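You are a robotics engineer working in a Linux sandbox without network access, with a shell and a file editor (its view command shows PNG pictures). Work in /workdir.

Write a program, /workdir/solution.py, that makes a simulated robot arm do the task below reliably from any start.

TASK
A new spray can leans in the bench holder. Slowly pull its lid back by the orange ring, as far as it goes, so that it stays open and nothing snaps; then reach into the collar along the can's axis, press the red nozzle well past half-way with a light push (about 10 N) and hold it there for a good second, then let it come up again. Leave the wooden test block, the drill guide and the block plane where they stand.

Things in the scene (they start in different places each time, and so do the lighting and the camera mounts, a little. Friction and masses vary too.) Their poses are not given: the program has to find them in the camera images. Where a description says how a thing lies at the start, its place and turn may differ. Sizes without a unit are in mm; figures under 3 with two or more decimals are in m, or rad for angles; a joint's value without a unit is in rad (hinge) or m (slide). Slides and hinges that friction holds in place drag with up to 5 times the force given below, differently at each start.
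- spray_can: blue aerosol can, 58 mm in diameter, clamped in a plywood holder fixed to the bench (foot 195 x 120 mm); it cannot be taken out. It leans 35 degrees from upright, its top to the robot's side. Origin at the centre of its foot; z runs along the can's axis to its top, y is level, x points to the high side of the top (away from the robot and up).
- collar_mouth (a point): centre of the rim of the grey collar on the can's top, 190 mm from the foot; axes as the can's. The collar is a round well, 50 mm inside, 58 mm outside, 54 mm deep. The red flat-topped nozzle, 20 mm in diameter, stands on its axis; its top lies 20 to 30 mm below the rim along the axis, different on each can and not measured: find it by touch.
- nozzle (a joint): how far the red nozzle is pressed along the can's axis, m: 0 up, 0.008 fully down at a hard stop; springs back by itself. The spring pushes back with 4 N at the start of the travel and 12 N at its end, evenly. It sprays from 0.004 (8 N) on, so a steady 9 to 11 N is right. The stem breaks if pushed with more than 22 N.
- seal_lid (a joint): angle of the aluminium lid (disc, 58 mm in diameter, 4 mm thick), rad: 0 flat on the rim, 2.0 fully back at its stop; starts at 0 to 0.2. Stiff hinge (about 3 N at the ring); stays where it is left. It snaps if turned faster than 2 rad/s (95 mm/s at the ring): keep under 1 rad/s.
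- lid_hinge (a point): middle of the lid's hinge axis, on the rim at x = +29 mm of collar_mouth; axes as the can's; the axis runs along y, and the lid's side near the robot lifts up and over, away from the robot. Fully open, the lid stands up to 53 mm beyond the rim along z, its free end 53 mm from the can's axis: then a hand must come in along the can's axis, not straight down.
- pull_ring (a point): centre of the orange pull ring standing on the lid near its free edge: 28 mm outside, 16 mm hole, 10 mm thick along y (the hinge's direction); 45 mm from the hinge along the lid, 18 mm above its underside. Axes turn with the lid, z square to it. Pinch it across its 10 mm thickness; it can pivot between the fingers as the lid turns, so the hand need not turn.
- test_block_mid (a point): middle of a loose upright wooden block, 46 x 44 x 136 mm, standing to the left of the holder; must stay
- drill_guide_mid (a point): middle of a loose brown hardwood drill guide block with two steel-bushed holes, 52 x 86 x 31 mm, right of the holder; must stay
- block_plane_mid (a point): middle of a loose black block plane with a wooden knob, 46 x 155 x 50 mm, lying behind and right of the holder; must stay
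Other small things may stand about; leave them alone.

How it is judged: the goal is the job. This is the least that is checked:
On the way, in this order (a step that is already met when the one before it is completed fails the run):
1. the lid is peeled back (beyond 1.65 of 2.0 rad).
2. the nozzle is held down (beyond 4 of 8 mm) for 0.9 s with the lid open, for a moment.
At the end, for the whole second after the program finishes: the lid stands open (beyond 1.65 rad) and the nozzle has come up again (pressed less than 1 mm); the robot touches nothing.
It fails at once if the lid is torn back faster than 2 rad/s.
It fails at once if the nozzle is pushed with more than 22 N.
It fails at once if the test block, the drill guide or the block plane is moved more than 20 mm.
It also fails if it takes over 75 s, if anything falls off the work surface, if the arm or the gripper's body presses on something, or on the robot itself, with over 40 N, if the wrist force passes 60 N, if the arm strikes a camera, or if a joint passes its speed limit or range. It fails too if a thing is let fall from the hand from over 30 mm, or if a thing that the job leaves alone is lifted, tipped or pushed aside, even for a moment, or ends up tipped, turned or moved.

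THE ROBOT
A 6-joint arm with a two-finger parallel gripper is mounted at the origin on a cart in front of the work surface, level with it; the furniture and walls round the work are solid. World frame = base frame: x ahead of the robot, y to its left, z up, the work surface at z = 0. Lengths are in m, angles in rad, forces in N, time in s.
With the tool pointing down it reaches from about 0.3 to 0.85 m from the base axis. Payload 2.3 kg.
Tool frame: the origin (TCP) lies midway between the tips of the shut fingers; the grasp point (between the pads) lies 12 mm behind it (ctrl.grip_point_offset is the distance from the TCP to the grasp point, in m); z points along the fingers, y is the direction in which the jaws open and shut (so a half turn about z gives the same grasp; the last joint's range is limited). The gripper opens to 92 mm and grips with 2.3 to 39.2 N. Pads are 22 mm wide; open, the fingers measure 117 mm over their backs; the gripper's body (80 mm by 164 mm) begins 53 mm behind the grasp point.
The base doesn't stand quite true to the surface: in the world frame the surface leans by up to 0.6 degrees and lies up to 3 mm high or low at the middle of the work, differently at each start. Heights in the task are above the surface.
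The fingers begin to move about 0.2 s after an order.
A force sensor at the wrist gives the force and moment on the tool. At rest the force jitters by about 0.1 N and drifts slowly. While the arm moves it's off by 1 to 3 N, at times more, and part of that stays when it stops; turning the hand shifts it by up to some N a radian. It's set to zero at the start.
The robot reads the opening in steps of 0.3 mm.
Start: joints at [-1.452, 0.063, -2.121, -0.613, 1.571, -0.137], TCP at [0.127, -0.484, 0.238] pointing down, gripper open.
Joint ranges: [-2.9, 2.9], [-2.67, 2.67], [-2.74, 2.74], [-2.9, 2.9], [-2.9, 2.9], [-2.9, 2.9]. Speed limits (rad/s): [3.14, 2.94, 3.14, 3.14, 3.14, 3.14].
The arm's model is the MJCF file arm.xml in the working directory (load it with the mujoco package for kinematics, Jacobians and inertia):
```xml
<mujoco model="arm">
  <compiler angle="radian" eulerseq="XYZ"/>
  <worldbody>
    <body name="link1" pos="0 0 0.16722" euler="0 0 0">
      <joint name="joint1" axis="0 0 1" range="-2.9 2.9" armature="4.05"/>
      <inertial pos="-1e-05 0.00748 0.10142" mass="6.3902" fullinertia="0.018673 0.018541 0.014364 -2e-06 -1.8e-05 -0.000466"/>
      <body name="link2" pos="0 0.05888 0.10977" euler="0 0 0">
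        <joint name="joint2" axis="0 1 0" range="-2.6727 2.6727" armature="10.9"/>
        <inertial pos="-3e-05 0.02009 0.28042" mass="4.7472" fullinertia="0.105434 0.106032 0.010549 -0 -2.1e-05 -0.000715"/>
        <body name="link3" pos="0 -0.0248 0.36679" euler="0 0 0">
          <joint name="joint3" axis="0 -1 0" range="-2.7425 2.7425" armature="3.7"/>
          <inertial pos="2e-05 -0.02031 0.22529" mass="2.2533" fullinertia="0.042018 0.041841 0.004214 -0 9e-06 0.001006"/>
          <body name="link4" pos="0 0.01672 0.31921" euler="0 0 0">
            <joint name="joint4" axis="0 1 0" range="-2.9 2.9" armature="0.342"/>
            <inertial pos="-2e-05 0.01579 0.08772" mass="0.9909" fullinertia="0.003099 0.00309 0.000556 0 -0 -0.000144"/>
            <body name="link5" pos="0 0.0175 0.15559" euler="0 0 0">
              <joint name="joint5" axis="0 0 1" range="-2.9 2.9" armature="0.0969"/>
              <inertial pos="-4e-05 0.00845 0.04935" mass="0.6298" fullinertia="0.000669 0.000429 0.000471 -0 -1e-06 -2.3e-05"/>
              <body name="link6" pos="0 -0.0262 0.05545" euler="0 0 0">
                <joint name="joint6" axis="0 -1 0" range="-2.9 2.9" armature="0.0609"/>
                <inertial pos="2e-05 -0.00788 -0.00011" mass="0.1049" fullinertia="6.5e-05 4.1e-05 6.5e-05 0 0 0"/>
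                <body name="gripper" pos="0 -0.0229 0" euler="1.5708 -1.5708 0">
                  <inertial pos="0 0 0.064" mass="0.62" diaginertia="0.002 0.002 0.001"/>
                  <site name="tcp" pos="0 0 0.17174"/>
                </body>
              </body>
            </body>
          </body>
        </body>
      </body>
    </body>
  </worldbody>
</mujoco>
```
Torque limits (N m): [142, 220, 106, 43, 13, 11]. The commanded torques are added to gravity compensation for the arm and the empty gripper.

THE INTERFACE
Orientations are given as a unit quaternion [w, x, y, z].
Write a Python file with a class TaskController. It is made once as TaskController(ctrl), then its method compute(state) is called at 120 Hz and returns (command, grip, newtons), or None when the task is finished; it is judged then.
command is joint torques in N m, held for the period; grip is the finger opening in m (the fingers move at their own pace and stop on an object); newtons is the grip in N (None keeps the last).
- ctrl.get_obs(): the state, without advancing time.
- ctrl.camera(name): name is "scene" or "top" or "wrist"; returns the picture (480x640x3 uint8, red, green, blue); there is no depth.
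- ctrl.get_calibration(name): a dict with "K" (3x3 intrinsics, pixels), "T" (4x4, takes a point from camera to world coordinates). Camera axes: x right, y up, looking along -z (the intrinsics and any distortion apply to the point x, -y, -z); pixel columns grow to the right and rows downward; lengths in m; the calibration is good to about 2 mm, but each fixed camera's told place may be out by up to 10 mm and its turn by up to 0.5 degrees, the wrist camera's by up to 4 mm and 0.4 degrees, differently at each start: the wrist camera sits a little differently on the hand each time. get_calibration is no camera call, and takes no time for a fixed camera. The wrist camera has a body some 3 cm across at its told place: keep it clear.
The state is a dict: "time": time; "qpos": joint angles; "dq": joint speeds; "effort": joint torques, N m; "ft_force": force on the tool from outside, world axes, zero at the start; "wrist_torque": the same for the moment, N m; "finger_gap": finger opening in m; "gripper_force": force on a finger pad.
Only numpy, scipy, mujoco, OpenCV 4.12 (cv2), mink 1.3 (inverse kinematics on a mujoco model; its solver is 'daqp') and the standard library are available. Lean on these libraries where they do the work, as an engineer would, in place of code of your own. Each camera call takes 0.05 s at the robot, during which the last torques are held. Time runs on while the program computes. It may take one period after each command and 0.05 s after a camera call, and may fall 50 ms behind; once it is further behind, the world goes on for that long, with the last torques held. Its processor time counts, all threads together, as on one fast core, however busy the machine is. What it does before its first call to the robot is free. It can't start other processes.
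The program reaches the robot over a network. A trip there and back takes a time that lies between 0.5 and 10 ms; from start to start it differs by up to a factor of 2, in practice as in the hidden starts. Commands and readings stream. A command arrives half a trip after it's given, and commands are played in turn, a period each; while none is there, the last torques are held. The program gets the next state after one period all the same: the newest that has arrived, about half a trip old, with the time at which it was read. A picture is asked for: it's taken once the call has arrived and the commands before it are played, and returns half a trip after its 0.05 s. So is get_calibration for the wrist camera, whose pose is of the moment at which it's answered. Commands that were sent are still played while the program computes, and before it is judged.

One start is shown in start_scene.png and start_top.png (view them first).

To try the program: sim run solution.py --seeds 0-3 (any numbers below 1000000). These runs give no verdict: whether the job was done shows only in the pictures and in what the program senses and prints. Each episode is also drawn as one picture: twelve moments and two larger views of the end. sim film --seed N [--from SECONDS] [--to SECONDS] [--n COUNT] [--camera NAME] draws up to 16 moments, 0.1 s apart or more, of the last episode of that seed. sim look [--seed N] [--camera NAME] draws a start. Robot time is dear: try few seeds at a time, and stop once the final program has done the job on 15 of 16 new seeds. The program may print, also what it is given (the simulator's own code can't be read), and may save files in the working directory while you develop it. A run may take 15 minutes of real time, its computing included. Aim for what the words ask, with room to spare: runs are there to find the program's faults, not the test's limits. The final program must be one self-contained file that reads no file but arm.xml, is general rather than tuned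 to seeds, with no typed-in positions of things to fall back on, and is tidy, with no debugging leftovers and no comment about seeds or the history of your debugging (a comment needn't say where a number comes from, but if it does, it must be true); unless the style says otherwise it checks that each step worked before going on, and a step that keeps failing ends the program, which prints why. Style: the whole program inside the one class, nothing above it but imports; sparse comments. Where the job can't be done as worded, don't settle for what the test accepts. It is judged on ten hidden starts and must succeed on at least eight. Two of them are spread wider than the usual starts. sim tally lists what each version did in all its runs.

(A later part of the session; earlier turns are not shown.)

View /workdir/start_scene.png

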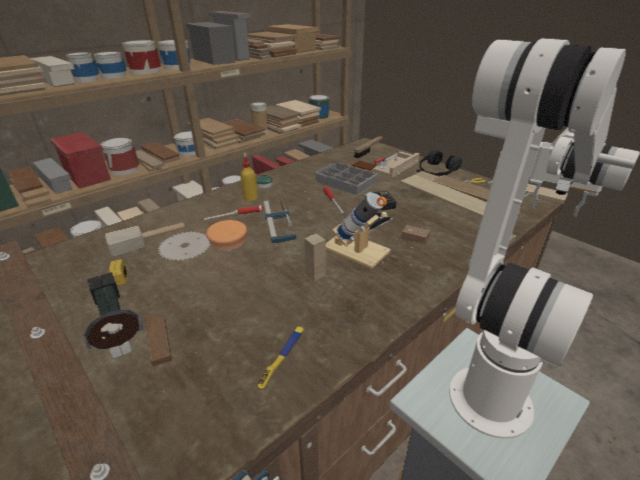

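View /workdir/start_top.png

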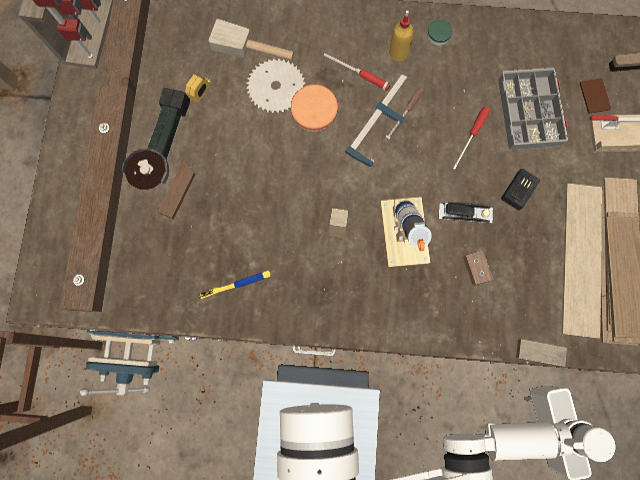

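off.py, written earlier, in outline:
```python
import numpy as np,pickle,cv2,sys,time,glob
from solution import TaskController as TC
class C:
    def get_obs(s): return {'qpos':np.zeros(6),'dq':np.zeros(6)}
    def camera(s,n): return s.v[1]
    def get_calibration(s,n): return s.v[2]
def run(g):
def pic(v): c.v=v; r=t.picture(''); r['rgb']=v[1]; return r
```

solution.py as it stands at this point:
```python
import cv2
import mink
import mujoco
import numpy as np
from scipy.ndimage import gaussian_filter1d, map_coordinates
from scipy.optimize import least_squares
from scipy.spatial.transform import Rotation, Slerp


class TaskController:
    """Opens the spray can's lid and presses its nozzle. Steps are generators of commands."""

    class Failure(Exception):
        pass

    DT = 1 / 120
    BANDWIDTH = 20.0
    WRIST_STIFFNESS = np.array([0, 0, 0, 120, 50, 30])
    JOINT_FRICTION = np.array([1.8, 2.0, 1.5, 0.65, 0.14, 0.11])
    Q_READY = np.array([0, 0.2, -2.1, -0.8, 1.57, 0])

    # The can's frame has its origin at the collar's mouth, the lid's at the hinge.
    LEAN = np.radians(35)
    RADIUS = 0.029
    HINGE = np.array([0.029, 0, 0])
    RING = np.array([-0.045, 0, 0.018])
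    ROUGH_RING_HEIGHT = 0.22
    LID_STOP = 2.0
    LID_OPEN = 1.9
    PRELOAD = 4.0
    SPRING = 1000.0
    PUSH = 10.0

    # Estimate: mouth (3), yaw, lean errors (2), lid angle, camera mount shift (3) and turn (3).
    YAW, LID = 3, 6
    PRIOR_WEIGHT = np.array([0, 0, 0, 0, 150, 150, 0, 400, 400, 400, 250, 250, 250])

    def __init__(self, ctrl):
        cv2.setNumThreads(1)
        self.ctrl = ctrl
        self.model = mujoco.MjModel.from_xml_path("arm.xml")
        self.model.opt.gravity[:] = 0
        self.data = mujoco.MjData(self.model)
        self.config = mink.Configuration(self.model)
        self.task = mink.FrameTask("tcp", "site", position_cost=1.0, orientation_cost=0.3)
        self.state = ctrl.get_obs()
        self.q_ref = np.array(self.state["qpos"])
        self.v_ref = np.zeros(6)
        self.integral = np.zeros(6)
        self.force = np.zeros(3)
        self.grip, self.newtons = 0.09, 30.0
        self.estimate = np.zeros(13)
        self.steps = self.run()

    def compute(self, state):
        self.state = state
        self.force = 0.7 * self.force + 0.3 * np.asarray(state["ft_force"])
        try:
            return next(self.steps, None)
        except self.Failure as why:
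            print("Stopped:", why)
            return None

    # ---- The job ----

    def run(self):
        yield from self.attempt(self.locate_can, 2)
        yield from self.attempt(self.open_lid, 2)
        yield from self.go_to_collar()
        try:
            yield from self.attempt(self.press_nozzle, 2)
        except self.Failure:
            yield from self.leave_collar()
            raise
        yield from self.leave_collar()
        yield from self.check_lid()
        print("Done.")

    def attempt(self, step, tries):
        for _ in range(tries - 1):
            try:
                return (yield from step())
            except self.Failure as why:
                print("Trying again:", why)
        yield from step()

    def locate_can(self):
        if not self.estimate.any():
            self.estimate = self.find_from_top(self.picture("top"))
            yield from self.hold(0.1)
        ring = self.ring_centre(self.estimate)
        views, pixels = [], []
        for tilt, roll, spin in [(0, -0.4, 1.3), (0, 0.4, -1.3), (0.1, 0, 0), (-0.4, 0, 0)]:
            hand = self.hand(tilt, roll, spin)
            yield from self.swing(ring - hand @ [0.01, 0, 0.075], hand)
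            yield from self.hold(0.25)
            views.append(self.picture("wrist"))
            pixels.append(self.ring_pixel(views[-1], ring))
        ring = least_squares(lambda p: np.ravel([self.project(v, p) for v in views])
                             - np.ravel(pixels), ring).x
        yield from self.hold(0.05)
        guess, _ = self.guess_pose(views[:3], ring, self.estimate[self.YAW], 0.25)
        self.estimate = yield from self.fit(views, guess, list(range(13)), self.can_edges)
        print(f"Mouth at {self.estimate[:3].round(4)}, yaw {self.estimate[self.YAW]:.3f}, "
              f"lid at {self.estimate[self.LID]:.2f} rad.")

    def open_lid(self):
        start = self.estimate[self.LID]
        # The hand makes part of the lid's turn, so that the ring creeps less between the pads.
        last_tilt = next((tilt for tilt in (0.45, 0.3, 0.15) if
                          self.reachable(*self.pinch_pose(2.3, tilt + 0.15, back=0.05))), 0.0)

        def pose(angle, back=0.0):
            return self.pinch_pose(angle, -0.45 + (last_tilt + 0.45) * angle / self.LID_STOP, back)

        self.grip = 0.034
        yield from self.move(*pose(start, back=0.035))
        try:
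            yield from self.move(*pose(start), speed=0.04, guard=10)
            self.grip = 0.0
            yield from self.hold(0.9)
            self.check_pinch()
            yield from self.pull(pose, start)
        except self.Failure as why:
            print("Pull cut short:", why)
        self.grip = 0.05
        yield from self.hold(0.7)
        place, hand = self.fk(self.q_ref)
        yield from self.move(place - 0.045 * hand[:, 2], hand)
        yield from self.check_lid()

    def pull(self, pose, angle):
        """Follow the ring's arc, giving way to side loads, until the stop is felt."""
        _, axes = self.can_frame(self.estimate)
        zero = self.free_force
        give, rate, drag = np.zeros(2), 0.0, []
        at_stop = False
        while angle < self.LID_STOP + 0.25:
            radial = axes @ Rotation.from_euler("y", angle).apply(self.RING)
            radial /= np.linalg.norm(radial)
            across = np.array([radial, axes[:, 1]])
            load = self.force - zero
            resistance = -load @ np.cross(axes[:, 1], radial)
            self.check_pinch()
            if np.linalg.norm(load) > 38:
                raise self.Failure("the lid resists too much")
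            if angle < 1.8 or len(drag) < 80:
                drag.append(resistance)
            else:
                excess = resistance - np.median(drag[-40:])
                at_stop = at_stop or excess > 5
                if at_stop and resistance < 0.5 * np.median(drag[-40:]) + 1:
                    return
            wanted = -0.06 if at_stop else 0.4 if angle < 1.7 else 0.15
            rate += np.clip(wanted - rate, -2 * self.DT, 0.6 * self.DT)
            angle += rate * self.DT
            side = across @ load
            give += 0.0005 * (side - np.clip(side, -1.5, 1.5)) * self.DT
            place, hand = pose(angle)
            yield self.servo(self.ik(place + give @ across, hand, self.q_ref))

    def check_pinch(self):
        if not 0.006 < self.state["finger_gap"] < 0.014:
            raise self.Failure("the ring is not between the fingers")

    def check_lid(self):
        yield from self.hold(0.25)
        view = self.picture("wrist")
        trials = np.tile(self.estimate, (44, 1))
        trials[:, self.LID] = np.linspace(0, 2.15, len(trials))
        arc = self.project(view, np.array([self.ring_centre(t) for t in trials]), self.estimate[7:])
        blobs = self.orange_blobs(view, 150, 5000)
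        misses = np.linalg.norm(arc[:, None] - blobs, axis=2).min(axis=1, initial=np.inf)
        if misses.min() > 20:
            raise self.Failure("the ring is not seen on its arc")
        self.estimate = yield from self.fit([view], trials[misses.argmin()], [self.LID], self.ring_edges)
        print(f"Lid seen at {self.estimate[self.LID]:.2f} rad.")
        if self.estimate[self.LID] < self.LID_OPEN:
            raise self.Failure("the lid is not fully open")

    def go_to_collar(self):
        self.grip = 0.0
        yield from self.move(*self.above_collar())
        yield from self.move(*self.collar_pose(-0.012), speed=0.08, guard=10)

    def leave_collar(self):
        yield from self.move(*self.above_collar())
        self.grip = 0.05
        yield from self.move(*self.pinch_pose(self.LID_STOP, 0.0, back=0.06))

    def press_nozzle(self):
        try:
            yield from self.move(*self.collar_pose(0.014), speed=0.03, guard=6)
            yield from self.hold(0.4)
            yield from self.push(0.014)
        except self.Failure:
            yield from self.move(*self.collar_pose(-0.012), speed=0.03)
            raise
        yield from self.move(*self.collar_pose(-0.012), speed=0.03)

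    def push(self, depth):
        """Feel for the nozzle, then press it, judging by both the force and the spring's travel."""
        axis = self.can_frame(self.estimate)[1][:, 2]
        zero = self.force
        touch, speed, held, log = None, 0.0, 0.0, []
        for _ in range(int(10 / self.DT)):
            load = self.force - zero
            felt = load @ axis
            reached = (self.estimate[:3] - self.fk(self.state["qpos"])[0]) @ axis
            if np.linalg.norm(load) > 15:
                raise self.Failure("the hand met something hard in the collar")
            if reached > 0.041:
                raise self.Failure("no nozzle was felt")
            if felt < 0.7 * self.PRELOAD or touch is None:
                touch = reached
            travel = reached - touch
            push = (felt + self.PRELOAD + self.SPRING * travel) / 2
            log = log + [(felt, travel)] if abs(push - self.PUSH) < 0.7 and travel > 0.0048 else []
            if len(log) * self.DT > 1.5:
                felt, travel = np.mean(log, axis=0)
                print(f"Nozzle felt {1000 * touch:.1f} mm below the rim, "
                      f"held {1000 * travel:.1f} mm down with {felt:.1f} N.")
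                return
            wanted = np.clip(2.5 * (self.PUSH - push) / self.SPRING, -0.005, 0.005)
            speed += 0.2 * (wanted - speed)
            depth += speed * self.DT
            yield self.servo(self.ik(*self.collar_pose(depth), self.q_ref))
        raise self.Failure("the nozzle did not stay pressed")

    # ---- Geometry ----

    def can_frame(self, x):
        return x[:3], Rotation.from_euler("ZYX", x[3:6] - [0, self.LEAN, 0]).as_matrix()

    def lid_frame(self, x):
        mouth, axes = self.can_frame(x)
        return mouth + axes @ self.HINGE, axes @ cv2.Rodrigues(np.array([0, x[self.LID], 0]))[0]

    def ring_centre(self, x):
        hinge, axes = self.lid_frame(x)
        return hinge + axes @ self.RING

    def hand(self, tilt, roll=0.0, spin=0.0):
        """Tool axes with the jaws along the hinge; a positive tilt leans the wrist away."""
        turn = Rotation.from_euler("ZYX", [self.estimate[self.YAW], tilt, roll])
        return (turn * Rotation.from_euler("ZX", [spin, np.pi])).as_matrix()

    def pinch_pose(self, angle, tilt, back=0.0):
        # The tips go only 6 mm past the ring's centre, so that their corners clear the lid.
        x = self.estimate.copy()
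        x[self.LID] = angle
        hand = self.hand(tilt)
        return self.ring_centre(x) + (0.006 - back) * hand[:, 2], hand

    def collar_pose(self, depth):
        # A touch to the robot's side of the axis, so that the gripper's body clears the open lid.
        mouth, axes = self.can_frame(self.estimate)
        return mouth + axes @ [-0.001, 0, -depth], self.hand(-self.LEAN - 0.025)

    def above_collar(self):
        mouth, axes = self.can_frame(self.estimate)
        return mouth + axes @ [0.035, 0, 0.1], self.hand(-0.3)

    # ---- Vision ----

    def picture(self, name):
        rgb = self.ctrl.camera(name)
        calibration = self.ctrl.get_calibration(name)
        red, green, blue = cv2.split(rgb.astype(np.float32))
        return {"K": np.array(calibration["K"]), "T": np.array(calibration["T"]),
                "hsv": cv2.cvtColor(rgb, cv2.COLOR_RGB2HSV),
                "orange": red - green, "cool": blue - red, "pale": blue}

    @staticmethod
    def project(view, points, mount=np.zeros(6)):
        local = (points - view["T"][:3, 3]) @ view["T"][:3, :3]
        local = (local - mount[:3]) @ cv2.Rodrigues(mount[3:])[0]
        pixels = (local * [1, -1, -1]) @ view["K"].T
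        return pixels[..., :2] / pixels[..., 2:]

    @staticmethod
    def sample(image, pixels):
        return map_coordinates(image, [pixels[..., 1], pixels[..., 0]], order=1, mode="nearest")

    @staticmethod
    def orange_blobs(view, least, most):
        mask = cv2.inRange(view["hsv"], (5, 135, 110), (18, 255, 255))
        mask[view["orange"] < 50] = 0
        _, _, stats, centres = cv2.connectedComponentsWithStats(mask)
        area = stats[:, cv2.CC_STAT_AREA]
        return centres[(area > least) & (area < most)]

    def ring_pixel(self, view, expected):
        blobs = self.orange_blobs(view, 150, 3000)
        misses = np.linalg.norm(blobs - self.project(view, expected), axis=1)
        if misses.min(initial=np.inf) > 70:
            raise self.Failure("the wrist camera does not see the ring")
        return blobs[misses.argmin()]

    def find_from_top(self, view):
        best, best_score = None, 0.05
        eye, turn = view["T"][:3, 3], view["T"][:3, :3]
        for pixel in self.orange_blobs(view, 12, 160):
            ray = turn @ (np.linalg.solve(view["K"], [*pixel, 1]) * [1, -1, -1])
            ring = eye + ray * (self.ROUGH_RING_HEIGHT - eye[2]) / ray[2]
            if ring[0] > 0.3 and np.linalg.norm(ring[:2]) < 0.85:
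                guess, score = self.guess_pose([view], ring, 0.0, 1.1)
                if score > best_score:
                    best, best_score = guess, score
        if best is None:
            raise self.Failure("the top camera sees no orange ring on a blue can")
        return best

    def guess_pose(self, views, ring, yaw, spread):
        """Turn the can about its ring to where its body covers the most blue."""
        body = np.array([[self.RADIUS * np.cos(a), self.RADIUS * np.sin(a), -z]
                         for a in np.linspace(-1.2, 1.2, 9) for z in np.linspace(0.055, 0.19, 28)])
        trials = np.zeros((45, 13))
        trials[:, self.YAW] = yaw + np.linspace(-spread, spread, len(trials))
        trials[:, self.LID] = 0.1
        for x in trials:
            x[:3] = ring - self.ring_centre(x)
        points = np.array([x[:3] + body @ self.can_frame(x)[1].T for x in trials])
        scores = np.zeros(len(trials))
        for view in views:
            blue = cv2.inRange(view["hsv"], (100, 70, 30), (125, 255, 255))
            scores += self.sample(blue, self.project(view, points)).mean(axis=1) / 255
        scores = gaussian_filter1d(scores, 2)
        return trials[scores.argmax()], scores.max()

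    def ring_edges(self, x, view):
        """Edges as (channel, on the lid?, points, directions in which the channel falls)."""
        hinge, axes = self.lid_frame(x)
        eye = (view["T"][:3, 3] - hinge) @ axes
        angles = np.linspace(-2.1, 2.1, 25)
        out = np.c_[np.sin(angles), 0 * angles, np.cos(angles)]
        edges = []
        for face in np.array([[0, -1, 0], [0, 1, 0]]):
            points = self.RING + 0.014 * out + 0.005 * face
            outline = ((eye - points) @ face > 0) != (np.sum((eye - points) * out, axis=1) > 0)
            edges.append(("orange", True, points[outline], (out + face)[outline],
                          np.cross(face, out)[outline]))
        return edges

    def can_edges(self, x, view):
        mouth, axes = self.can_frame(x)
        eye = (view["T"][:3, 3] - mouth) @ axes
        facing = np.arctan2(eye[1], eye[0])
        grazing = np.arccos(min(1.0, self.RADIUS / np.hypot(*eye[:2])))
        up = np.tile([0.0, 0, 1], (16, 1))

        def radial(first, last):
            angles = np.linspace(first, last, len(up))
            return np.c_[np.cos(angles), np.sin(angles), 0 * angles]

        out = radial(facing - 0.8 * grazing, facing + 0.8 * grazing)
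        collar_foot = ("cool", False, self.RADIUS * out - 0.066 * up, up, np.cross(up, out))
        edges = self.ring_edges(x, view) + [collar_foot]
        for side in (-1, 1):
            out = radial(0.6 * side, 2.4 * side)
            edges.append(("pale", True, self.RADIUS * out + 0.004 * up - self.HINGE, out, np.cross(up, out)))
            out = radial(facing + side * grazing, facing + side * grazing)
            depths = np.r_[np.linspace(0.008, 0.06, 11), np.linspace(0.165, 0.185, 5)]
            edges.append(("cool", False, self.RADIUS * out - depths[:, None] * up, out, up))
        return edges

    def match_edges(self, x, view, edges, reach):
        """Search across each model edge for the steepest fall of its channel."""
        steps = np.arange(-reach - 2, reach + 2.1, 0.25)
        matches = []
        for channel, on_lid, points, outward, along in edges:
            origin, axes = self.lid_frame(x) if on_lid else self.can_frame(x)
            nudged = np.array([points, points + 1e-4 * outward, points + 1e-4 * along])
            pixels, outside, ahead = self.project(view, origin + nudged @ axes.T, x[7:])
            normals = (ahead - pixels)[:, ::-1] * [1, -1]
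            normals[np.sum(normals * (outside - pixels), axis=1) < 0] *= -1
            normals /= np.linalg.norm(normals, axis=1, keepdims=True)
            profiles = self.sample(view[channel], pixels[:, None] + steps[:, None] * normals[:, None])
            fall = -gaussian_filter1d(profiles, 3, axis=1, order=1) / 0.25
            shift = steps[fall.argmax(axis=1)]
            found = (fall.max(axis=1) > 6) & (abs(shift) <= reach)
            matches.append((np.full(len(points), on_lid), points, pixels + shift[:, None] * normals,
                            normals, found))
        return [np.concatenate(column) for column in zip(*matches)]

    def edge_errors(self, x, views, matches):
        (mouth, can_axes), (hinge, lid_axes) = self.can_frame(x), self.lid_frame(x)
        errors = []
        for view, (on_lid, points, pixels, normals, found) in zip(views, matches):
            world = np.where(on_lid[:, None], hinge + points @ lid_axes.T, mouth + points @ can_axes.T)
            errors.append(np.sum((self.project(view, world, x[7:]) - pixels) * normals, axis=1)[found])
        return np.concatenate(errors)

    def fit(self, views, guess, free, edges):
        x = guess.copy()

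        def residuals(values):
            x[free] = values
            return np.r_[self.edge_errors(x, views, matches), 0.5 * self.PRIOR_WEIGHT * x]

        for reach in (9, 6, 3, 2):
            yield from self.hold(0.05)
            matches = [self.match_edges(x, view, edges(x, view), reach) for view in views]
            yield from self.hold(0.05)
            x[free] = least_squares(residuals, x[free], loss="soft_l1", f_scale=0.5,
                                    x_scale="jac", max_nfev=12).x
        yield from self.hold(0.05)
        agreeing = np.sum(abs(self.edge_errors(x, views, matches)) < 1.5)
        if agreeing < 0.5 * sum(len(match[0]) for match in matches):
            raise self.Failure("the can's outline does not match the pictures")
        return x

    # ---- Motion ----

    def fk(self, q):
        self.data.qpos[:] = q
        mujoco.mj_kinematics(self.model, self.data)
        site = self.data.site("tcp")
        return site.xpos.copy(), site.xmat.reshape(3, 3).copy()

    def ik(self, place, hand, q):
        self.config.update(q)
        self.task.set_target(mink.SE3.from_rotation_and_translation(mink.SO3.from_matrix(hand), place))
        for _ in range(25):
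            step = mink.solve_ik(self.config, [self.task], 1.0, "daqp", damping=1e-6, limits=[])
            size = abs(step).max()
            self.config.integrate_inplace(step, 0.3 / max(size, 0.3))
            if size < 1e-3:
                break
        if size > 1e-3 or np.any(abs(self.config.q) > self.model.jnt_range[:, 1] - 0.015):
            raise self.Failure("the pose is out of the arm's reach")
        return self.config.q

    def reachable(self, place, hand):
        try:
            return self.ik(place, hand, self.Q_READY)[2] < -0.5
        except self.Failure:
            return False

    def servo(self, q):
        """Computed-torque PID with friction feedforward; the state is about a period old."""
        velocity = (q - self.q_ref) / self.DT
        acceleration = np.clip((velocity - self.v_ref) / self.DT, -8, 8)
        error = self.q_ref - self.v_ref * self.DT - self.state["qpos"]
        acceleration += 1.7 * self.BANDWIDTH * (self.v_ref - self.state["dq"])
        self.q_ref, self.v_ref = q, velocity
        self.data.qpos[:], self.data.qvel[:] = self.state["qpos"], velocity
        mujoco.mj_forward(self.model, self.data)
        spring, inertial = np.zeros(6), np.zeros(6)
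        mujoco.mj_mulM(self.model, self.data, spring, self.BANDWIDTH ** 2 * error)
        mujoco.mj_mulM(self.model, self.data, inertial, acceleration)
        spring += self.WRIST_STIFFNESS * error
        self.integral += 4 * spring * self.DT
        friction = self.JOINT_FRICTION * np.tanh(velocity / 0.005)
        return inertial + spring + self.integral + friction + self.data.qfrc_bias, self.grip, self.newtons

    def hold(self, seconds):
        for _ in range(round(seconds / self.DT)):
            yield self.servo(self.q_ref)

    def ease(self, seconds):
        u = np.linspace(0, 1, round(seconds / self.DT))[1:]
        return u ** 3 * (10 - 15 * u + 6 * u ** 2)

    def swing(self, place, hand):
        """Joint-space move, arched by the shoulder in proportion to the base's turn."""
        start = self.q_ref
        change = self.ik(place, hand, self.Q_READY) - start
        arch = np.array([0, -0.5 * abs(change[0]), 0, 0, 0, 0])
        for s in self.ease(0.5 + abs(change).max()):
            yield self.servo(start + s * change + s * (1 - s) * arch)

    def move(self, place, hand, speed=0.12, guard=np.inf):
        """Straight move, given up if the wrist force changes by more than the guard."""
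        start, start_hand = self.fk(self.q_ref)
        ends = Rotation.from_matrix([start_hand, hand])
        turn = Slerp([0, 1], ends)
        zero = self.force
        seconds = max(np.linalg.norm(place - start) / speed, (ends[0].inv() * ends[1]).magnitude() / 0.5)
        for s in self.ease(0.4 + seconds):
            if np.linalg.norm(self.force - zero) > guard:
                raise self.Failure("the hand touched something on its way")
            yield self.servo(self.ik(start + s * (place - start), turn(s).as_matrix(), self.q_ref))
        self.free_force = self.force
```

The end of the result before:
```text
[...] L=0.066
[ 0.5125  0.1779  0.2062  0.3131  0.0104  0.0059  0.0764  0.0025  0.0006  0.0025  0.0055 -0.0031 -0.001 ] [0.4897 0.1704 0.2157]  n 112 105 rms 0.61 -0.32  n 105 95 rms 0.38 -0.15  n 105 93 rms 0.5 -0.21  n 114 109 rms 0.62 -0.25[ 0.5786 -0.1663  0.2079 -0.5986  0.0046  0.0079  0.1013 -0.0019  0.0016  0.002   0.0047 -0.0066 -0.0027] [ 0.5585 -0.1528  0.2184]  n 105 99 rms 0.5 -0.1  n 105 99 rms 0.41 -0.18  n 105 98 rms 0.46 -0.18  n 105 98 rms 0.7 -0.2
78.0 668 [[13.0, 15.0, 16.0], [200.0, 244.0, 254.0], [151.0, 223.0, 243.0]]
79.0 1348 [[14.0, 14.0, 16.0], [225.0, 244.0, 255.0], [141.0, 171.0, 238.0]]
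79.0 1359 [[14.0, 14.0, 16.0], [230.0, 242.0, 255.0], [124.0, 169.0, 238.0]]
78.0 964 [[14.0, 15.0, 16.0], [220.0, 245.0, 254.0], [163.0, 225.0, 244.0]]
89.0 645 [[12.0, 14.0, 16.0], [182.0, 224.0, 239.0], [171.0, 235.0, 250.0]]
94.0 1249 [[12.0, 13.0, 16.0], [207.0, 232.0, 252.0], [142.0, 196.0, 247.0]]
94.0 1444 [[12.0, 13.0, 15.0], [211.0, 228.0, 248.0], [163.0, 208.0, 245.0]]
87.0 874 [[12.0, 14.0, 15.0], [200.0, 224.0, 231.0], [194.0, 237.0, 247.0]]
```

```bash
cd /workdir; sed "s/0.054 \* up/0.064 * up/" s0.py > solution.py; python3 - <<'E'
s=open('solution.py').read()
s=s.replace("        self.free_force = self.force\n","").replace("        zero = self.free_force\n","")
s=s.replace("def pull(self, pose, angle)","def pull(self, pose, angle, zero)").replace("self.pull(pose, start)","self.pull(pose, start, zero)")
s=s.replace("guard=10)\n            self.grip = 0.0\n","guard=10)\n            zero = self.force\n            self.grip = 0.0\n")
s=s.replace("def orange_blobs(view, least, most):","def orange_blobs(view, least, most, saturation=175):").replace("(5, 135, 110), (18,","(5, saturation, 100), (18,").replace("(view, 12, 160)","(view, 12, 160, saturation=135)")
s=s.replace("np.linspace(0.055, 0.19, 28)","np.linspace(0.06, 0.19, 27)")
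open('solution.py','w').write(s)
E
cat > wrap.txt <<'E'


import pickle
_B=TaskController
class TaskController(_B):
    def __init__(s,c):
        s.L=[]; s.V=[]; super().__init__(c)
    def picture(s,n):
        v=super().picture(n); s.V.append((n,cv2.cvtColor(v['hsv'],cv2.COLOR_HSV2RGB),{'K':v['K'],'T':v['T']},s.state)); return v
    def compute(s,st):
        r=super().compute(st)
        g=s.steps; names=[]; loc={}
        while g is not None and g.gi_frame is not None:
            names.append(g.__name__); loc=g.gi_frame.f_locals; g=g.gi_yieldfrom
        s.L.append((names,st,s.q_ref,s.force,{k:np.copy(loc[k]) for k in ('angle','resistance','side','give','felt','reached','travel','depth') if k in loc}))
        if r is None:
            n='d/r_%d_%d.pkl'%tuple(s.estimate[:2]*1000); print(n,s.estimate.round(4).tolist()); pickle.dump((s.V,s.L,s.estimate),open(n,'wb'))
        return r
E
cat > show.py <<'E'
import numpy as np,pickle,sys
from off import t
np.set_printoptions(precision=1,suppress=True,linewidth=200)
V,L,x=pickle.load(open(sys.argv[1],'rb')); m,A=t.can_frame(x); step=int(sys.argv[2]); key=sys.argv[3:]
print('gaps',[(round(b[1]['time'],1),round(b[1]['time']-a[1]['time'],2)) for a,b in zip(L,L[1:]) if b[1]['time']-a[1]['time']>.03])
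for n,st,q,f,loc in L[::step]:
    if not set(key)&set(n): continue
    p=t.fk(st['qpos'])[0]
    print('%.2f'%st['time'],n[-1],(p-m)@A*1e3,'e',(t.fk(q)[0]-p)@A*1e3,'F',f@A,'gap %.1f q3 %.2f'%(st['finger_gap']*1e3,st['qpos'][2]),' '.join('%s=%s'%(k[:4],np.round(v*(1e3 if k in('give','reached','travel','depth') else 1),2)) for k,v in loc.items()))
E
cat solution.py wrap.txt > dev.py; sim run dev.py --seeds 0
```

```text
seed 0: ran (39.74 s, 0.14 s of it while the program computed)
  peaks (forces smoothed over 0.04 s; joint_speed as a share of its limit): {'wrist_N': 20.91, 'joint_speed': 0.52}
  printed:
    Mouth at [ 0.5788 -0.1665  0.2069], yaw -0.603, lid at 0.11 rad.
    Lid seen at 2.00 rad.
    Nozzle felt 28.0 mm below the rim, held 5.6 mm down with 10.4 N.
    Lid seen at 1.99 rad.
    Done.
    d/r_578_-166.pkl [0.5788, -0.1665, 0.2069, -0.6026, 0.0005, 0.0103, 1.9886, -0.0013, 0.0033, 0.0009, -0.0025, -0.0039, -0.004]
seed 0 drawn, picture: /workdir/pics/film_9_0.png
1 run
```

```bash
cd /workdir; python3 show.py d/r_578_-166.pkl 24 open_lid press_nozzle
```

View /workdir/pics/film_9_0.png

```text
gaps [(0.1, 0.06), (2.2, 0.07), (5.2, 0.07), (7.1, 0.06), (8.9, 0.07), (22.4, 0.06), (37.9, 0.07)]
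9.47 move [-3.4  2.3 97.6] e [ 0.2  0.  -0.2] F [-0.4 -0.5  0.1] gap 90.1 q3 -2.25 
9.68 move [-4.6  2.2 88.2] e [ 0.3 -0.3 -1.4] F [ 0.2 -0.7  0.3] gap 85.4 q3 -2.25 
9.88 move [-6.   0.9 67.5] e [-0.4  0.  -1.9] F [-0.9 -0.7  0.1] gap 60.6 q3 -2.25 
10.07 move [-7.5  0.2 53.1] e [-0.3  0.1 -0.7] F [-1.1 -0.1 -0.2] gap 36.5 q3 -2.24 
10.28 move [-7.9  0.2 51.3] e [ 0.   0.1 -0. ] F [-0.7 -0.6  0.1] gap 34.2 q3 -2.24 
10.47 move [-8.5  0.3 48.8] e [ 0.  -0.1 -0.3] F [-0.6 -0.3  0.2] gap 33.8 q3 -2.24 
10.68 move [-9.7  0.2 41.9] e [-0.2  0.  -0.7] F [-0.  -0.7  0.2] gap 33.8 q3 -2.24 
10.88 move [-11.8   0.1  32.1] e [-0.2  0.  -0.8] F [-0.8 -1.  -0. ] gap 33.8 q3 -2.24 
11.07 move [-13.6  -0.   23.2] e [-0.2  0.  -0.7] F [-0.7 -0.5 -0.2] gap 33.8 q3 -2.23 
11.28 move [-14.7  -0.   18.1] e [-0.1 -0.  -0.3] F [-0.9 -0.7  0.1] gap 33.8 q3 -2.23 
11.47 hold [-15.    0.   17.1] e [ 0.1 -0.1 -0. ] F [-0.8 -0.6 -0. ] gap 33.8 q3 -2.23 
11.68 hold [-15.    0.   17.1] e [ 0.1 -0.1 -0. ] F [-0.8 -0.7  0.1] gap 33.5 q3 -2.23 
11.88 hold [-15.   -0.   17.1] e [ 0.1 -0.   0. ] F [-0.8 -0.7  0. ] gap 11.4 q3 -2.23 
12.07 hold [-15.   -0.1  17.1] e [0.1 0.1 0. ] F [-2.2 -1.8  2.2] gap 9.7 q3 -2.23 
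12.28 hold [-15.   -0.1  17.1] e [0.1 0.1 0. ] F [-2.1 -1.9  2.1] gap 9.7 q3 -2.23 
12.47 pull [-15.   -0.1  17.1] e [0.2 0.1 0.2] F [-3.3 -2.   0.5] gap 9.7 q3 -2.23 angl=0.12 resi=0.8 side=[ 2.5 -1.4] give=[ 0.1 -0. ]
12.68 pull [-14.8  -0.1  17.7] e [0.6 0.1 0.8] F [-0.9 -0.5 -8.9] gap 9.7 q3 -2.22 angl=0.15 resi=7.8 side=[-4.3  0.1] give=[ 0. -0.]
12.88 pull [-14.2  -0.2  19.1] e [1.7 0.1 1.3] F [ -0.3   0.5 -17.5] gap 9.7 q3 -2.21 angl=0.2 resi=14.46 side=[-9.9  1.1] give=[-0.6 -0. ]
13.07 pull [-12.9  -0.1  21.2] e [2.9 0.  1.6] F [ -5.7   0.1 -18.5] gap 9.7 q3 -2.19 angl=0.27 resi=17.71 side=[-7.2  0.7] give=[-1.4 -0. ]
13.28 pull [-10.1  -0.   24.5] e [ 2.5 -0.   1.1] F [-11.7  -1.5 -13.7] gap 9.7 q3 -2.17 angl=0.35 resi=17.5 side=[-0.9 -0.9] give=[-1.6 -0. ]
13.47 pull [-6.6  0.  27.7] e [ 1.5 -0.1  0.6] F [-13.8  -1.8 -10.3] gap 9.7 q3 -2.14 angl=0.43 resi=16.55 side=[ 1.6 -1.2] give=[-1.6 -0. ]
13.68 pull [-3.   0.1 30.6] e [ 0.5 -0.1  0.3] F [-12.6  -1.2 -12.4] gap 9.7 q3 -2.11 angl=0.51 resi=17.03 side=[-2.2 -0.6] give=[-1.6 -0. ]
13.88 pull [ 0.3  0.1 32.8] e [ 0.2 -0.1  0.2] F [-12.2  -0.9 -13.1] gap 9.7 q3 -2.08 angl=0.59 resi=16.88 side=[-4.3 -0.3] give=[-1.8 -0. ]
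14.07 pull [ 3.2  0.1 34.6] e [ 0.4 -0.2  0.2] F [-12.7  -0.4 -12.4] gap 9.7 q3 -2.05 angl=0.67 resi=16.58 side=[-4.8  0.2] give=[-2.1 -0. ]
14.28 pull [ 6.3  0.1 36.1] e [ 0.6 -0.2  0.1] F [-13.8  -0.8 -11.3] gap 9.7 q3 -2.01 angl=0.75 resi=16.63 side=[-4.6 -0.2] give=[-2.5 -0. ]
14.47 pull [ 9.7  0.2 37.4] e [ 0.5 -0.2  0.1] F [-14.7  -0.7  -9.5] gap 9.7 q3 -1.97 angl=0.83 resi=16.4 side=[-3.9 -0.1] give=[-2.7 -0. ]
14.68 pull [13.2  0.2 38.5] e [ 0.5 -0.2 -0. ] F [-15.   -0.2 -10.2] gap 9.7 q3 -1.93 angl=0.91 resi=16.53 side=[-5.8  0.4] give=[-3. -0.]
14.88 pull [16.8  0.2 39.2] e [ 0.3 -0.3 -0.1] F [-16.1  -0.5  -7.2] gap 9.7 q3 -1.89 angl=0.99 resi=16.45 side=[-4.   0.1] give=[-3.3 -0. ]
15.07 pull [20.2  0.2 39.7] e [ 0.3 -0.3 -0.1] F [-16.4  -0.2  -4.9] gap 9.7 q3 -1.85 angl=1.07 resi=16.12 side=[-3.   0.4] give=[-3.5 -0. ]
15.28 pull [23.6  0.2 39.9] e [ 0.3 -0.3 -0.1] F [-16.7   0.2  -4.1] gap 9.7 q3 -1.81 angl=1.15 resi=16.09 side=[-3.4  0.8] give=[-3.7 -0. ]
15.47 pull [27.1  0.2 39.8] e [ 0.3 -0.3 -0.1] F [-16.7   0.5  -2.6] gap 9.7 q3 -1.76 angl=1.23 resi=15.87 side=[-3.2  1.1] give=[-3.9 -0. ]
15.68 pull [30.6  0.3 39.4] e [ 0.2 -0.3 -0.2] F [-16.5   1.   -2. ] gap 9.7 q3 -1.72 angl=1.31 resi=15.44 side=[-3.9  1.6] give=[-4.1 -0. ]
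15.88 pull [33.9  0.3 38.8] e [ 0.1 -0.3 -0.2] F [-17.    1.2  -0.1] gap 9.7 q3 -1.67 angl=1.39 resi=15.91 side=[-3.3  1.8] give=[-4.3  0. ]
16.07 pull [37.2  0.3 38. ] e [ 0.1 -0.3 -0.3] F [-16.5   1.2   1.1] gap 9.7 q3 -1.62 angl=1.47 resi=15.45 side=[-3.3  1.8] give=[-4.5  0.1]
16.27 pull [40.5  0.3 36.8] e [-0.  -0.2 -0.3] F [-16.3   1.3   2.5] gap 9.7 q3 -1.58 angl=1.55 resi=15.48 side=[-3.1  1.9] give=[-4.6  0.1]
16.48 pull [43.5  0.3 35.5] e [-0.  -0.2 -0.3] F [-16.1   1.4   4.4] gap 9.7 q3 -1.53 angl=1.63 resi=15.8 side=[-2.5  2. ] give=[-4.8  0.1]
16.68 pull [46.5  0.3 33.9] e [-0.1 -0.2 -0.3] F [-15.6   1.8   5.9] gap 9.7 q3 -1.48 angl=1.71 resi=15.85 side=[-2.2  2.4] give=[-4.9  0.2]
16.88 pull [48.   0.3 33. ] e [-0.2 -0.1 -0.2] F [-14.9   1.7   6.8] gap 9.7 q3 -1.45 angl=1.75 resi=15.57 side=[-1.7  2.3] give=[-4.9  0.3]
17.07 pull [49.1  0.3 32.3] e [-0.3 -0.  -0.2] F [-14.3   1.5   7.5] gap 9.7 q3 -1.43 angl=1.78 resi=15.44 side=[-1.2  2.1] give=[-4.9  0.3]
17.27 pull [50.1  0.3 31.6] e [-0.3  0.  -0.2] F [-13.9   1.3   8.4] gap 9.7 q3 -1.41 angl=1.81 resi=15.61 side=[-0.7  1.9] give=[-4.9  0.4]
17.48 pull [51.1  0.3 30.9] e [-0.2  0.  -0.2] F [-13.6   1.2   9.2] gap 9.7 q3 -1.39 angl=1.84 resi=15.81 side=[-0.4  1.8] give=[-4.9  0.4]
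17.68 pull [52.   0.4 30.1] e [-0.2  0.1 -0.2] F [-13.4   1.1  10. ] gap 9.7 q3 -1.37 angl=1.87 resi=16.09 side=[-0.1  1.7] give=[-4.9  0.5]
17.88 pull [53.   0.4 29.3] e [-0.2  0.1 -0.1] F [-12.6   1.3  10.8] gap 9.7 q3 -1.35 angl=1.9 resi=16.02 side=[0.5 1.9] give=[-4.9  0.5]
18.07 pull [53.9  0.4 28.5] e [-0.2  0.1 -0.1] F [-12.1   1.2  11.4] gap 9.7 q3 -1.33 angl=1.93 resi=16.02 side=[0.8 1.8] give=[-4.9  0.5]
18.27 pull [54.8  0.4 27.6] e [-0.2  0.1 -0.1] F [-11.7   0.6  11.7] gap 9.7 q3 -1.31 angl=1.96 resi=16.05 side=[0.8 1.2] give=[-4.9  0.5]
18.48 pull [55.6  0.4 26.8] e [-0.1  0.1 -0.1] F [-11.2   0.7  12.2] gap 9.7 q3 -1.29 angl=1.99 resi=16.01 side=[1.1 1.3] give=[-4.9  0.5]
18.68 pull [56.5  0.4 25.9] e [-0.1  0.1 -0.1] F [-11.    0.6  12.6] gap 9.7 q3 -1.26 angl=2.02 resi=16.2 side=[1.  1.2] give=[-4.9  0.5]
18.88 pull [57.3  0.4 24.9] e [-0.1  0.1 -0.1] F [-10.6   0.7  13. ] gap 9.7 q3 -1.24 angl=2.05 resi=16.32 side=[1.1 1.3] give=[-4.9  0.5]
19.07 pull [58.1  0.4 24. ] e [-0.1  0.1 -0.1] F [-9.8  0.2 13.5] gap 9.7 q3 -1.22 angl=2.08 resi=16.22 side=[1.5 0.8] give=[-4.9  0.5]
19.27 pull [58.9  0.4 23. ] e [-0.1  0.1 -0.1] F [-9.7  0.4 14.2] gap 9.7 q3 -1.20 angl=2.11 resi=16.76 side=[1.5 1. ] give=[-4.9  0.5]
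19.48 pull [59.6  0.4 22. ] e [-0.1  0.1 -0.1] F [-9.2  0.3 14.4] gap 9.7 q3 -1.18 angl=2.14 resi=16.66 side=[1.5 0.9] give=[-4.9  0.5]
19.68 pull [60.4  0.4 21. ] e [-0.1  0.1 -0.1] F [-8.8  0.5 14.7] gap 9.7 q3 -1.16 angl=2.17 resi=16.72 side=[1.6 1.1] give=[-4.9  0.5]
19.88 pull [61.   0.4 20. ] e [-0.1  0.1 -0.1] F [-8.2 -0.  15.1] gap 9.7 q3 -1.13 angl=2.2 resi=16.7 side=[1.8 0.6] give=[-4.9  0.5]
20.07 pull [61.7  0.4 19. ] e [-0.1  0.1 -0.1] F [-7.9  0.3 16. ] gap 9.7 q3 -1.11 angl=2.23 resi=17.46 side=[1.9 0.9] give=[-4.8  0.5]
20.27 pull [61.7  0.4 18.9] e [ 0.1  0.1 -0.2] F [-7.8  0.  17.2] gap 9.7 q3 -1.10 angl=2.24 resi=18.45 side=[2.5 0.6] give=[-4.7  0.5]
20.48 pull [61.8  0.4 18.9] e [-0.1  0.1  0.3] F [-7.2  0.2 13.8] gap 9.7 q3 -1.11 angl=2.22 resi=15.16 side=[1.4 0.8] give=[-4.6  0.5]
20.68 hold [61.8  0.4 18.9] e [-0.3  0.1  0.6] F [-6.1  1.2  6.5] gap 9.7 q3 -1.12 
20.88 hold [62.2  0.  18.8] e [-0.8  0.4  0.6] F [-2.5  0.4  1.9] gap 11.4 q3 -1.12 
21.07 hold [63.4 -1.  18.7] e [-2.   1.5  0.7] F [-0.4 -0.4  0.7] gap 34.8 q3 -1.12 
21.27 hold [63.  -0.3 19. ] e [-1.6  0.8  0.5] F [-0.2 -0.3  0.9] gap 49.6 q3 -1.12 
21.48 move [62.8 -0.1 20.5] e [0.4 0.6 0.1] F [-0.7 -0.5  0.7] gap 49.9 q3 -1.11 
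21.68 move [75.   0.9 28.5] e [ 1.5 -0.3  0.8] F [-0.9 -0.1  0.7] gap 49.9 q3 -1.05 
21.88 move [91.9  1.  39.6] e [ 1.4 -0.3  0.7] F [ 0.4 -0.4  0.9] gap 49.9 q3 -0.96 
22.07 move [98.8  1.1 44.2] e [ 0.3 -0.3 -0.1] F [-0.1 -0.5  1. ] gap 49.9 q3 -0.91 
22.27 hold [99.   1.  44.2] e [ 0.1 -0.3 -0.1] F [-0.5 -0.5  0.8] gap 49.9 q3 -0.91 
22.52 hold [99.   0.9 44.2] e [ 0.1 -0.1 -0.1] F [-0.5 -0.3  0.8] gap 49.9 q3 -0.91 
22.73 hold [99.   0.8 44.2] e [ 0.1 -0.1 -0.1] F [-0.4 -0.5  0.6] gap 49.9 q3 -0.91 
26.32 move [-1.2 -0.1 11.7] e [0.2 0.1 0. ] F [-0.8 -0.7 -0.3] gap 0.3 q3 -2.26 
26.52 move [-1.   0.3  9.1] e [-0.  -0.3 -0.4] F [-0.8 -0.4  0. ] gap 0.3 q3 -2.25 
26.73 move [-1.  0.  3.] e [-0.  -0.  -0.7] F [-0.8 -0.5 -0. ] gap 0.3 q3 -2.24 
26.93 move [-1.  -0.  -4.6] e [-0.   0.  -0.7] F [-1.1 -0.4 -0.1] gap 0.3 q3 -2.23 
27.12 move [ -1.   -0.1 -10.8] e [-0.   0.1 -0.4] F [-0.7 -0.3 -0.5] gap 0.3 q3 -2.22 
27.32 move [ -1.    0.  -13.7] e [ 0.  -0.  -0.1] F [-0.7 -0.2 -0.4] gap 0.3 q3 -2.21 
27.52 hold [ -1.1   0.1 -14. ] e [ 0.1 -0.1  0. ] F [-0.6 -0.3 -0.2] gap 0.3 q3 -2.21 
27.73 hold [ -1.2   0.1 -14. ] e [ 0.2 -0.1  0. ] F [-0.8 -0.4 -0.2] gap 0.3 q3 -2.21 
27.93 push [ -1.1  -0.1 -14.3] e [0.1 0.1 0. ] F [-0.7 -0.6 -0.2] gap 0.3 q3 -2.21 felt=-0.1 reac=14.3 trav=0.0 dept=14.27
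28.12 push [ -0.9  -0.  -15.1] e [-0.1  0.  -0.1] F [-0.7 -0.4 -0.1] gap 0.3 q3 -2.21 felt=0.0 reac=15.15 trav=0.0 dept=15.25
28.32 push [ -1.    0.  -16.2] e [-0.  -0.  -0.1] F [-0.8 -0.5 -0.1] gap 0.3 q3 -2.21 felt=0.07 reac=16.15 trav=0.0 dept=16.25
28.52 push [ -1.   -0.  -17.2] e [-0.   0.  -0.1] F [-0.6 -0.7 -0.2] gap 0.3 q3 -2.20 felt=-0.05 reac=17.15 trav=0.0 dept=17.25
28.73 push [ -1.   -0.  -18.2] e [-0.   0.  -0.1] F [-0.6 -0.3 -0.1] gap 0.3 q3 -2.20 felt=-0.0 reac=18.16 trav=0.0 dept=18.25
28.93 push [ -1.   -0.  -19.2] e [ 0.   0.  -0.1] F [-0.7 -0.6 -0.1] gap 0.3 q3 -2.20 felt=0.03 reac=19.19 trav=0.0 dept=19.25
29.12 push [ -1.   -0.  -20.2] e [ 0.   0.  -0.1] F [-0.5 -0.5 -0.1] gap 0.3 q3 -2.20 felt=0.01 reac=20.18 trav=0.0 dept=20.25
29.32 push [ -1.   -0.  -21.2] e [-0.   0.  -0.1] F [-0.5 -0.6 -0.1] gap 0.3 q3 -2.20 felt=0.03 reac=21.16 trav=0.0 dept=21.25
29.52 push [ -1.    0.  -22.2] e [ 0.  -0.  -0.1] F [-1.  -0.3 -0.1] gap 0.3 q3 -2.19 felt=0.04 reac=22.18 trav=0.0 dept=22.25
29.73 push [ -1.   -0.  -23.2] e [ 0.   0.  -0.1] F [-0.8 -0.4 -0.4] gap 0.3 q3 -2.19 felt=-0.22 reac=23.16 trav=0.0 dept=23.25
29.93 push [ -1.   -0.  -24.2] e [-0.   0.  -0.1] F [-0.9 -0.2 -0.2] gap 0.3 q3 -2.19 felt=-0.1 reac=24.16 trav=0.0 dept=24.25
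30.12 push [ -1.    0.  -25.2] e [-0.  -0.  -0.1] F [-0.6 -0.5 -0.1] gap 0.3 q3 -2.19 felt=0.08 reac=25.16 trav=0.0 dept=25.25
30.32 push [ -1.    0.  -26.2] e [-0.  -0.  -0.1] F [-0.7 -0.4 -0.2] gap 0.3 q3 -2.19 felt=-0.02 reac=26.15 trav=0.0 dept=26.25
30.52 push [ -1.   -0.  -27.2] e [-0.   0.  -0.1] F [-0.5 -0.5 -0.2] gap 0.3 q3 -2.18 felt=-0.07 reac=27.17 trav=0.0 dept=27.25
30.73 push [ -0.9   0.1 -28. ] e [-0.1 -0.1 -0.2] F [-2.1 -0.8  2.7] gap 0.3 q3 -2.18 felt=2.8 reac=28.05 trav=0.0 dept=28.25
30.93 push [ -0.9   0.1 -28.9] e [-0.1 -0.1 -0.3] F [-2.7 -1.1  4.6] gap 0.3 q3 -2.18 felt=4.77 reac=28.92 trav=0.87 dept=29.25
31.12 push [ -0.9   0.1 -30. ] e [-0.1 -0.1 -0.2] F [-3.4 -1.3  5.5] gap 0.3 q3 -2.18 felt=5.63 reac=30.0 trav=1.95 dept=30.25
31.32 push [ -0.9   0.1 -31. ] e [-0.1 -0.1 -0.2] F [-3.8 -1.   6.3] gap 0.3 q3 -2.17 felt=6.48 reac=31.01 trav=2.96 dept=31.25
31.52 push [ -0.9   0.1 -32. ] e [-0.1 -0.1 -0.2] F [-4.3 -1.3  7.6] gap 0.3 q3 -2.17 felt=7.72 reac=32.02 trav=3.97 dept=32.25
31.73 push [ -0.9   0.1 -32.9] e [-0.1 -0.1 -0.2] F [-4.3 -1.2  8.4] gap 0.3 q3 -2.17 felt=8.56 reac=32.93 trav=4.89 dept=33.13
31.93 push [ -0.9   0.1 -33.5] e [-0.1 -0.1 -0.2] F [-4.  -1.2  8.9] gap 0.3 q3 -2.17 felt=9.01 reac=33.47 trav=5.42 dept=33.64
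32.12 push [ -0.9   0.1 -33.6] e [-0.1 -0.1 -0.2] F [-4.3 -1.1 10.6] gap 0.3 q3 -2.17 felt=10.74 reac=33.62 trav=5.57 dept=33.81
32.33 push [ -0.9   0.1 -33.6] e [-0.1 -0.1 -0.1] F [-4.2 -1.2 10.5] gap 0.3 q3 -2.17 felt=10.67 reac=33.62 trav=5.57 dept=33.74
32.52 push [ -0.9   0.1 -33.6] e [-0.1 -0.1 -0. ] F [-4.3 -1.1 10.7] gap 0.3 q3 -2.17 felt=10.8 reac=33.62 trav=5.58 dept=33.67
32.73 push [ -0.9   0.1 -33.6] e [-0.1 -0.1  0. ] F [-4.3 -1.1 10.7] gap 0.3 q3 -2.17 felt=10.82 reac=33.62 trav=5.57 dept=33.58
32.92 push [ -0.9   0.1 -33.6] e [-0.1 -0.1  0.1] F [-5.2 -1.3 10. ] gap 0.3 q3 -2.17 felt=10.08 reac=33.59 trav=5.54 dept=33.53
33.12 push [ -0.9   0.1 -33.6] e [-0.1 -0.1 -0. ] F [-5.4 -1.2 10.2] gap 0.3 q3 -2.17 felt=10.29 reac=33.59 trav=5.54 dept=33.62
33.33 push [ -0.9   0.1 -33.6] e [-0.1 -0.1 -0.1] F [-5.3 -1.2 10.1] gap 0.3 q3 -2.17 felt=10.18 reac=33.59 trav=5.55 dept=33.69
33.52 move [ -0.9   0.1 -33.6] e [-0.1 -0.1 -0.1] F [-5.4 -1.1 10. ] gap 0.3 q3 -2.17 
33.73 move [ -0.9   0.  -32.7] e [-0.1 -0.   0.2] F [-4.4 -0.3  8.4] gap 0.3 q3 -2.17 
33.92 move [ -0.9   0.  -29.5] e [-0.1 -0.   0.6] F [-2.2  1.   5.4] gap 0.3 q3 -2.18 
34.12 move [ -1.2  -0.7 -23.9] e [0.2 0.7 1.4] F [-0.5 -0.5 -0.2] gap 0.3 q3 -2.19 
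34.33 move [ -1.1  -0.2 -15.2] e [0.1 0.2 1. ] F [-0.9 -0.6 -0.7] gap 0.3 q3 -2.21 
34.52 move [-1.  -0.  -6.1] e [0.  0.  0.8] F [-0.6 -0.2 -0. ] gap 0.3 q3 -2.23 
34.73 move [-1. -0.  2.] e [0.  0.  0.6] F [-0.4 -0.5 -0.1] gap 0.3 q3 -2.24 
34.92 move [-1.   0.   7.9] e [ 0.  -0.   0.4] F [-0.9 -0.2 -0.2] gap 0.3 q3 -2.25 
35.12 move [-1.  -0.  11.2] e [-0.   0.   0.2] F [-0.4 -0.4 -0.6] gap 0.3 q3 -2.26 
35.33 move [-0.8 -0.1 12. ] e [-0.2  0.1 -0. ] F [-0.7 -0.6 -0.2] gap 0.3 q3 -2.26
```

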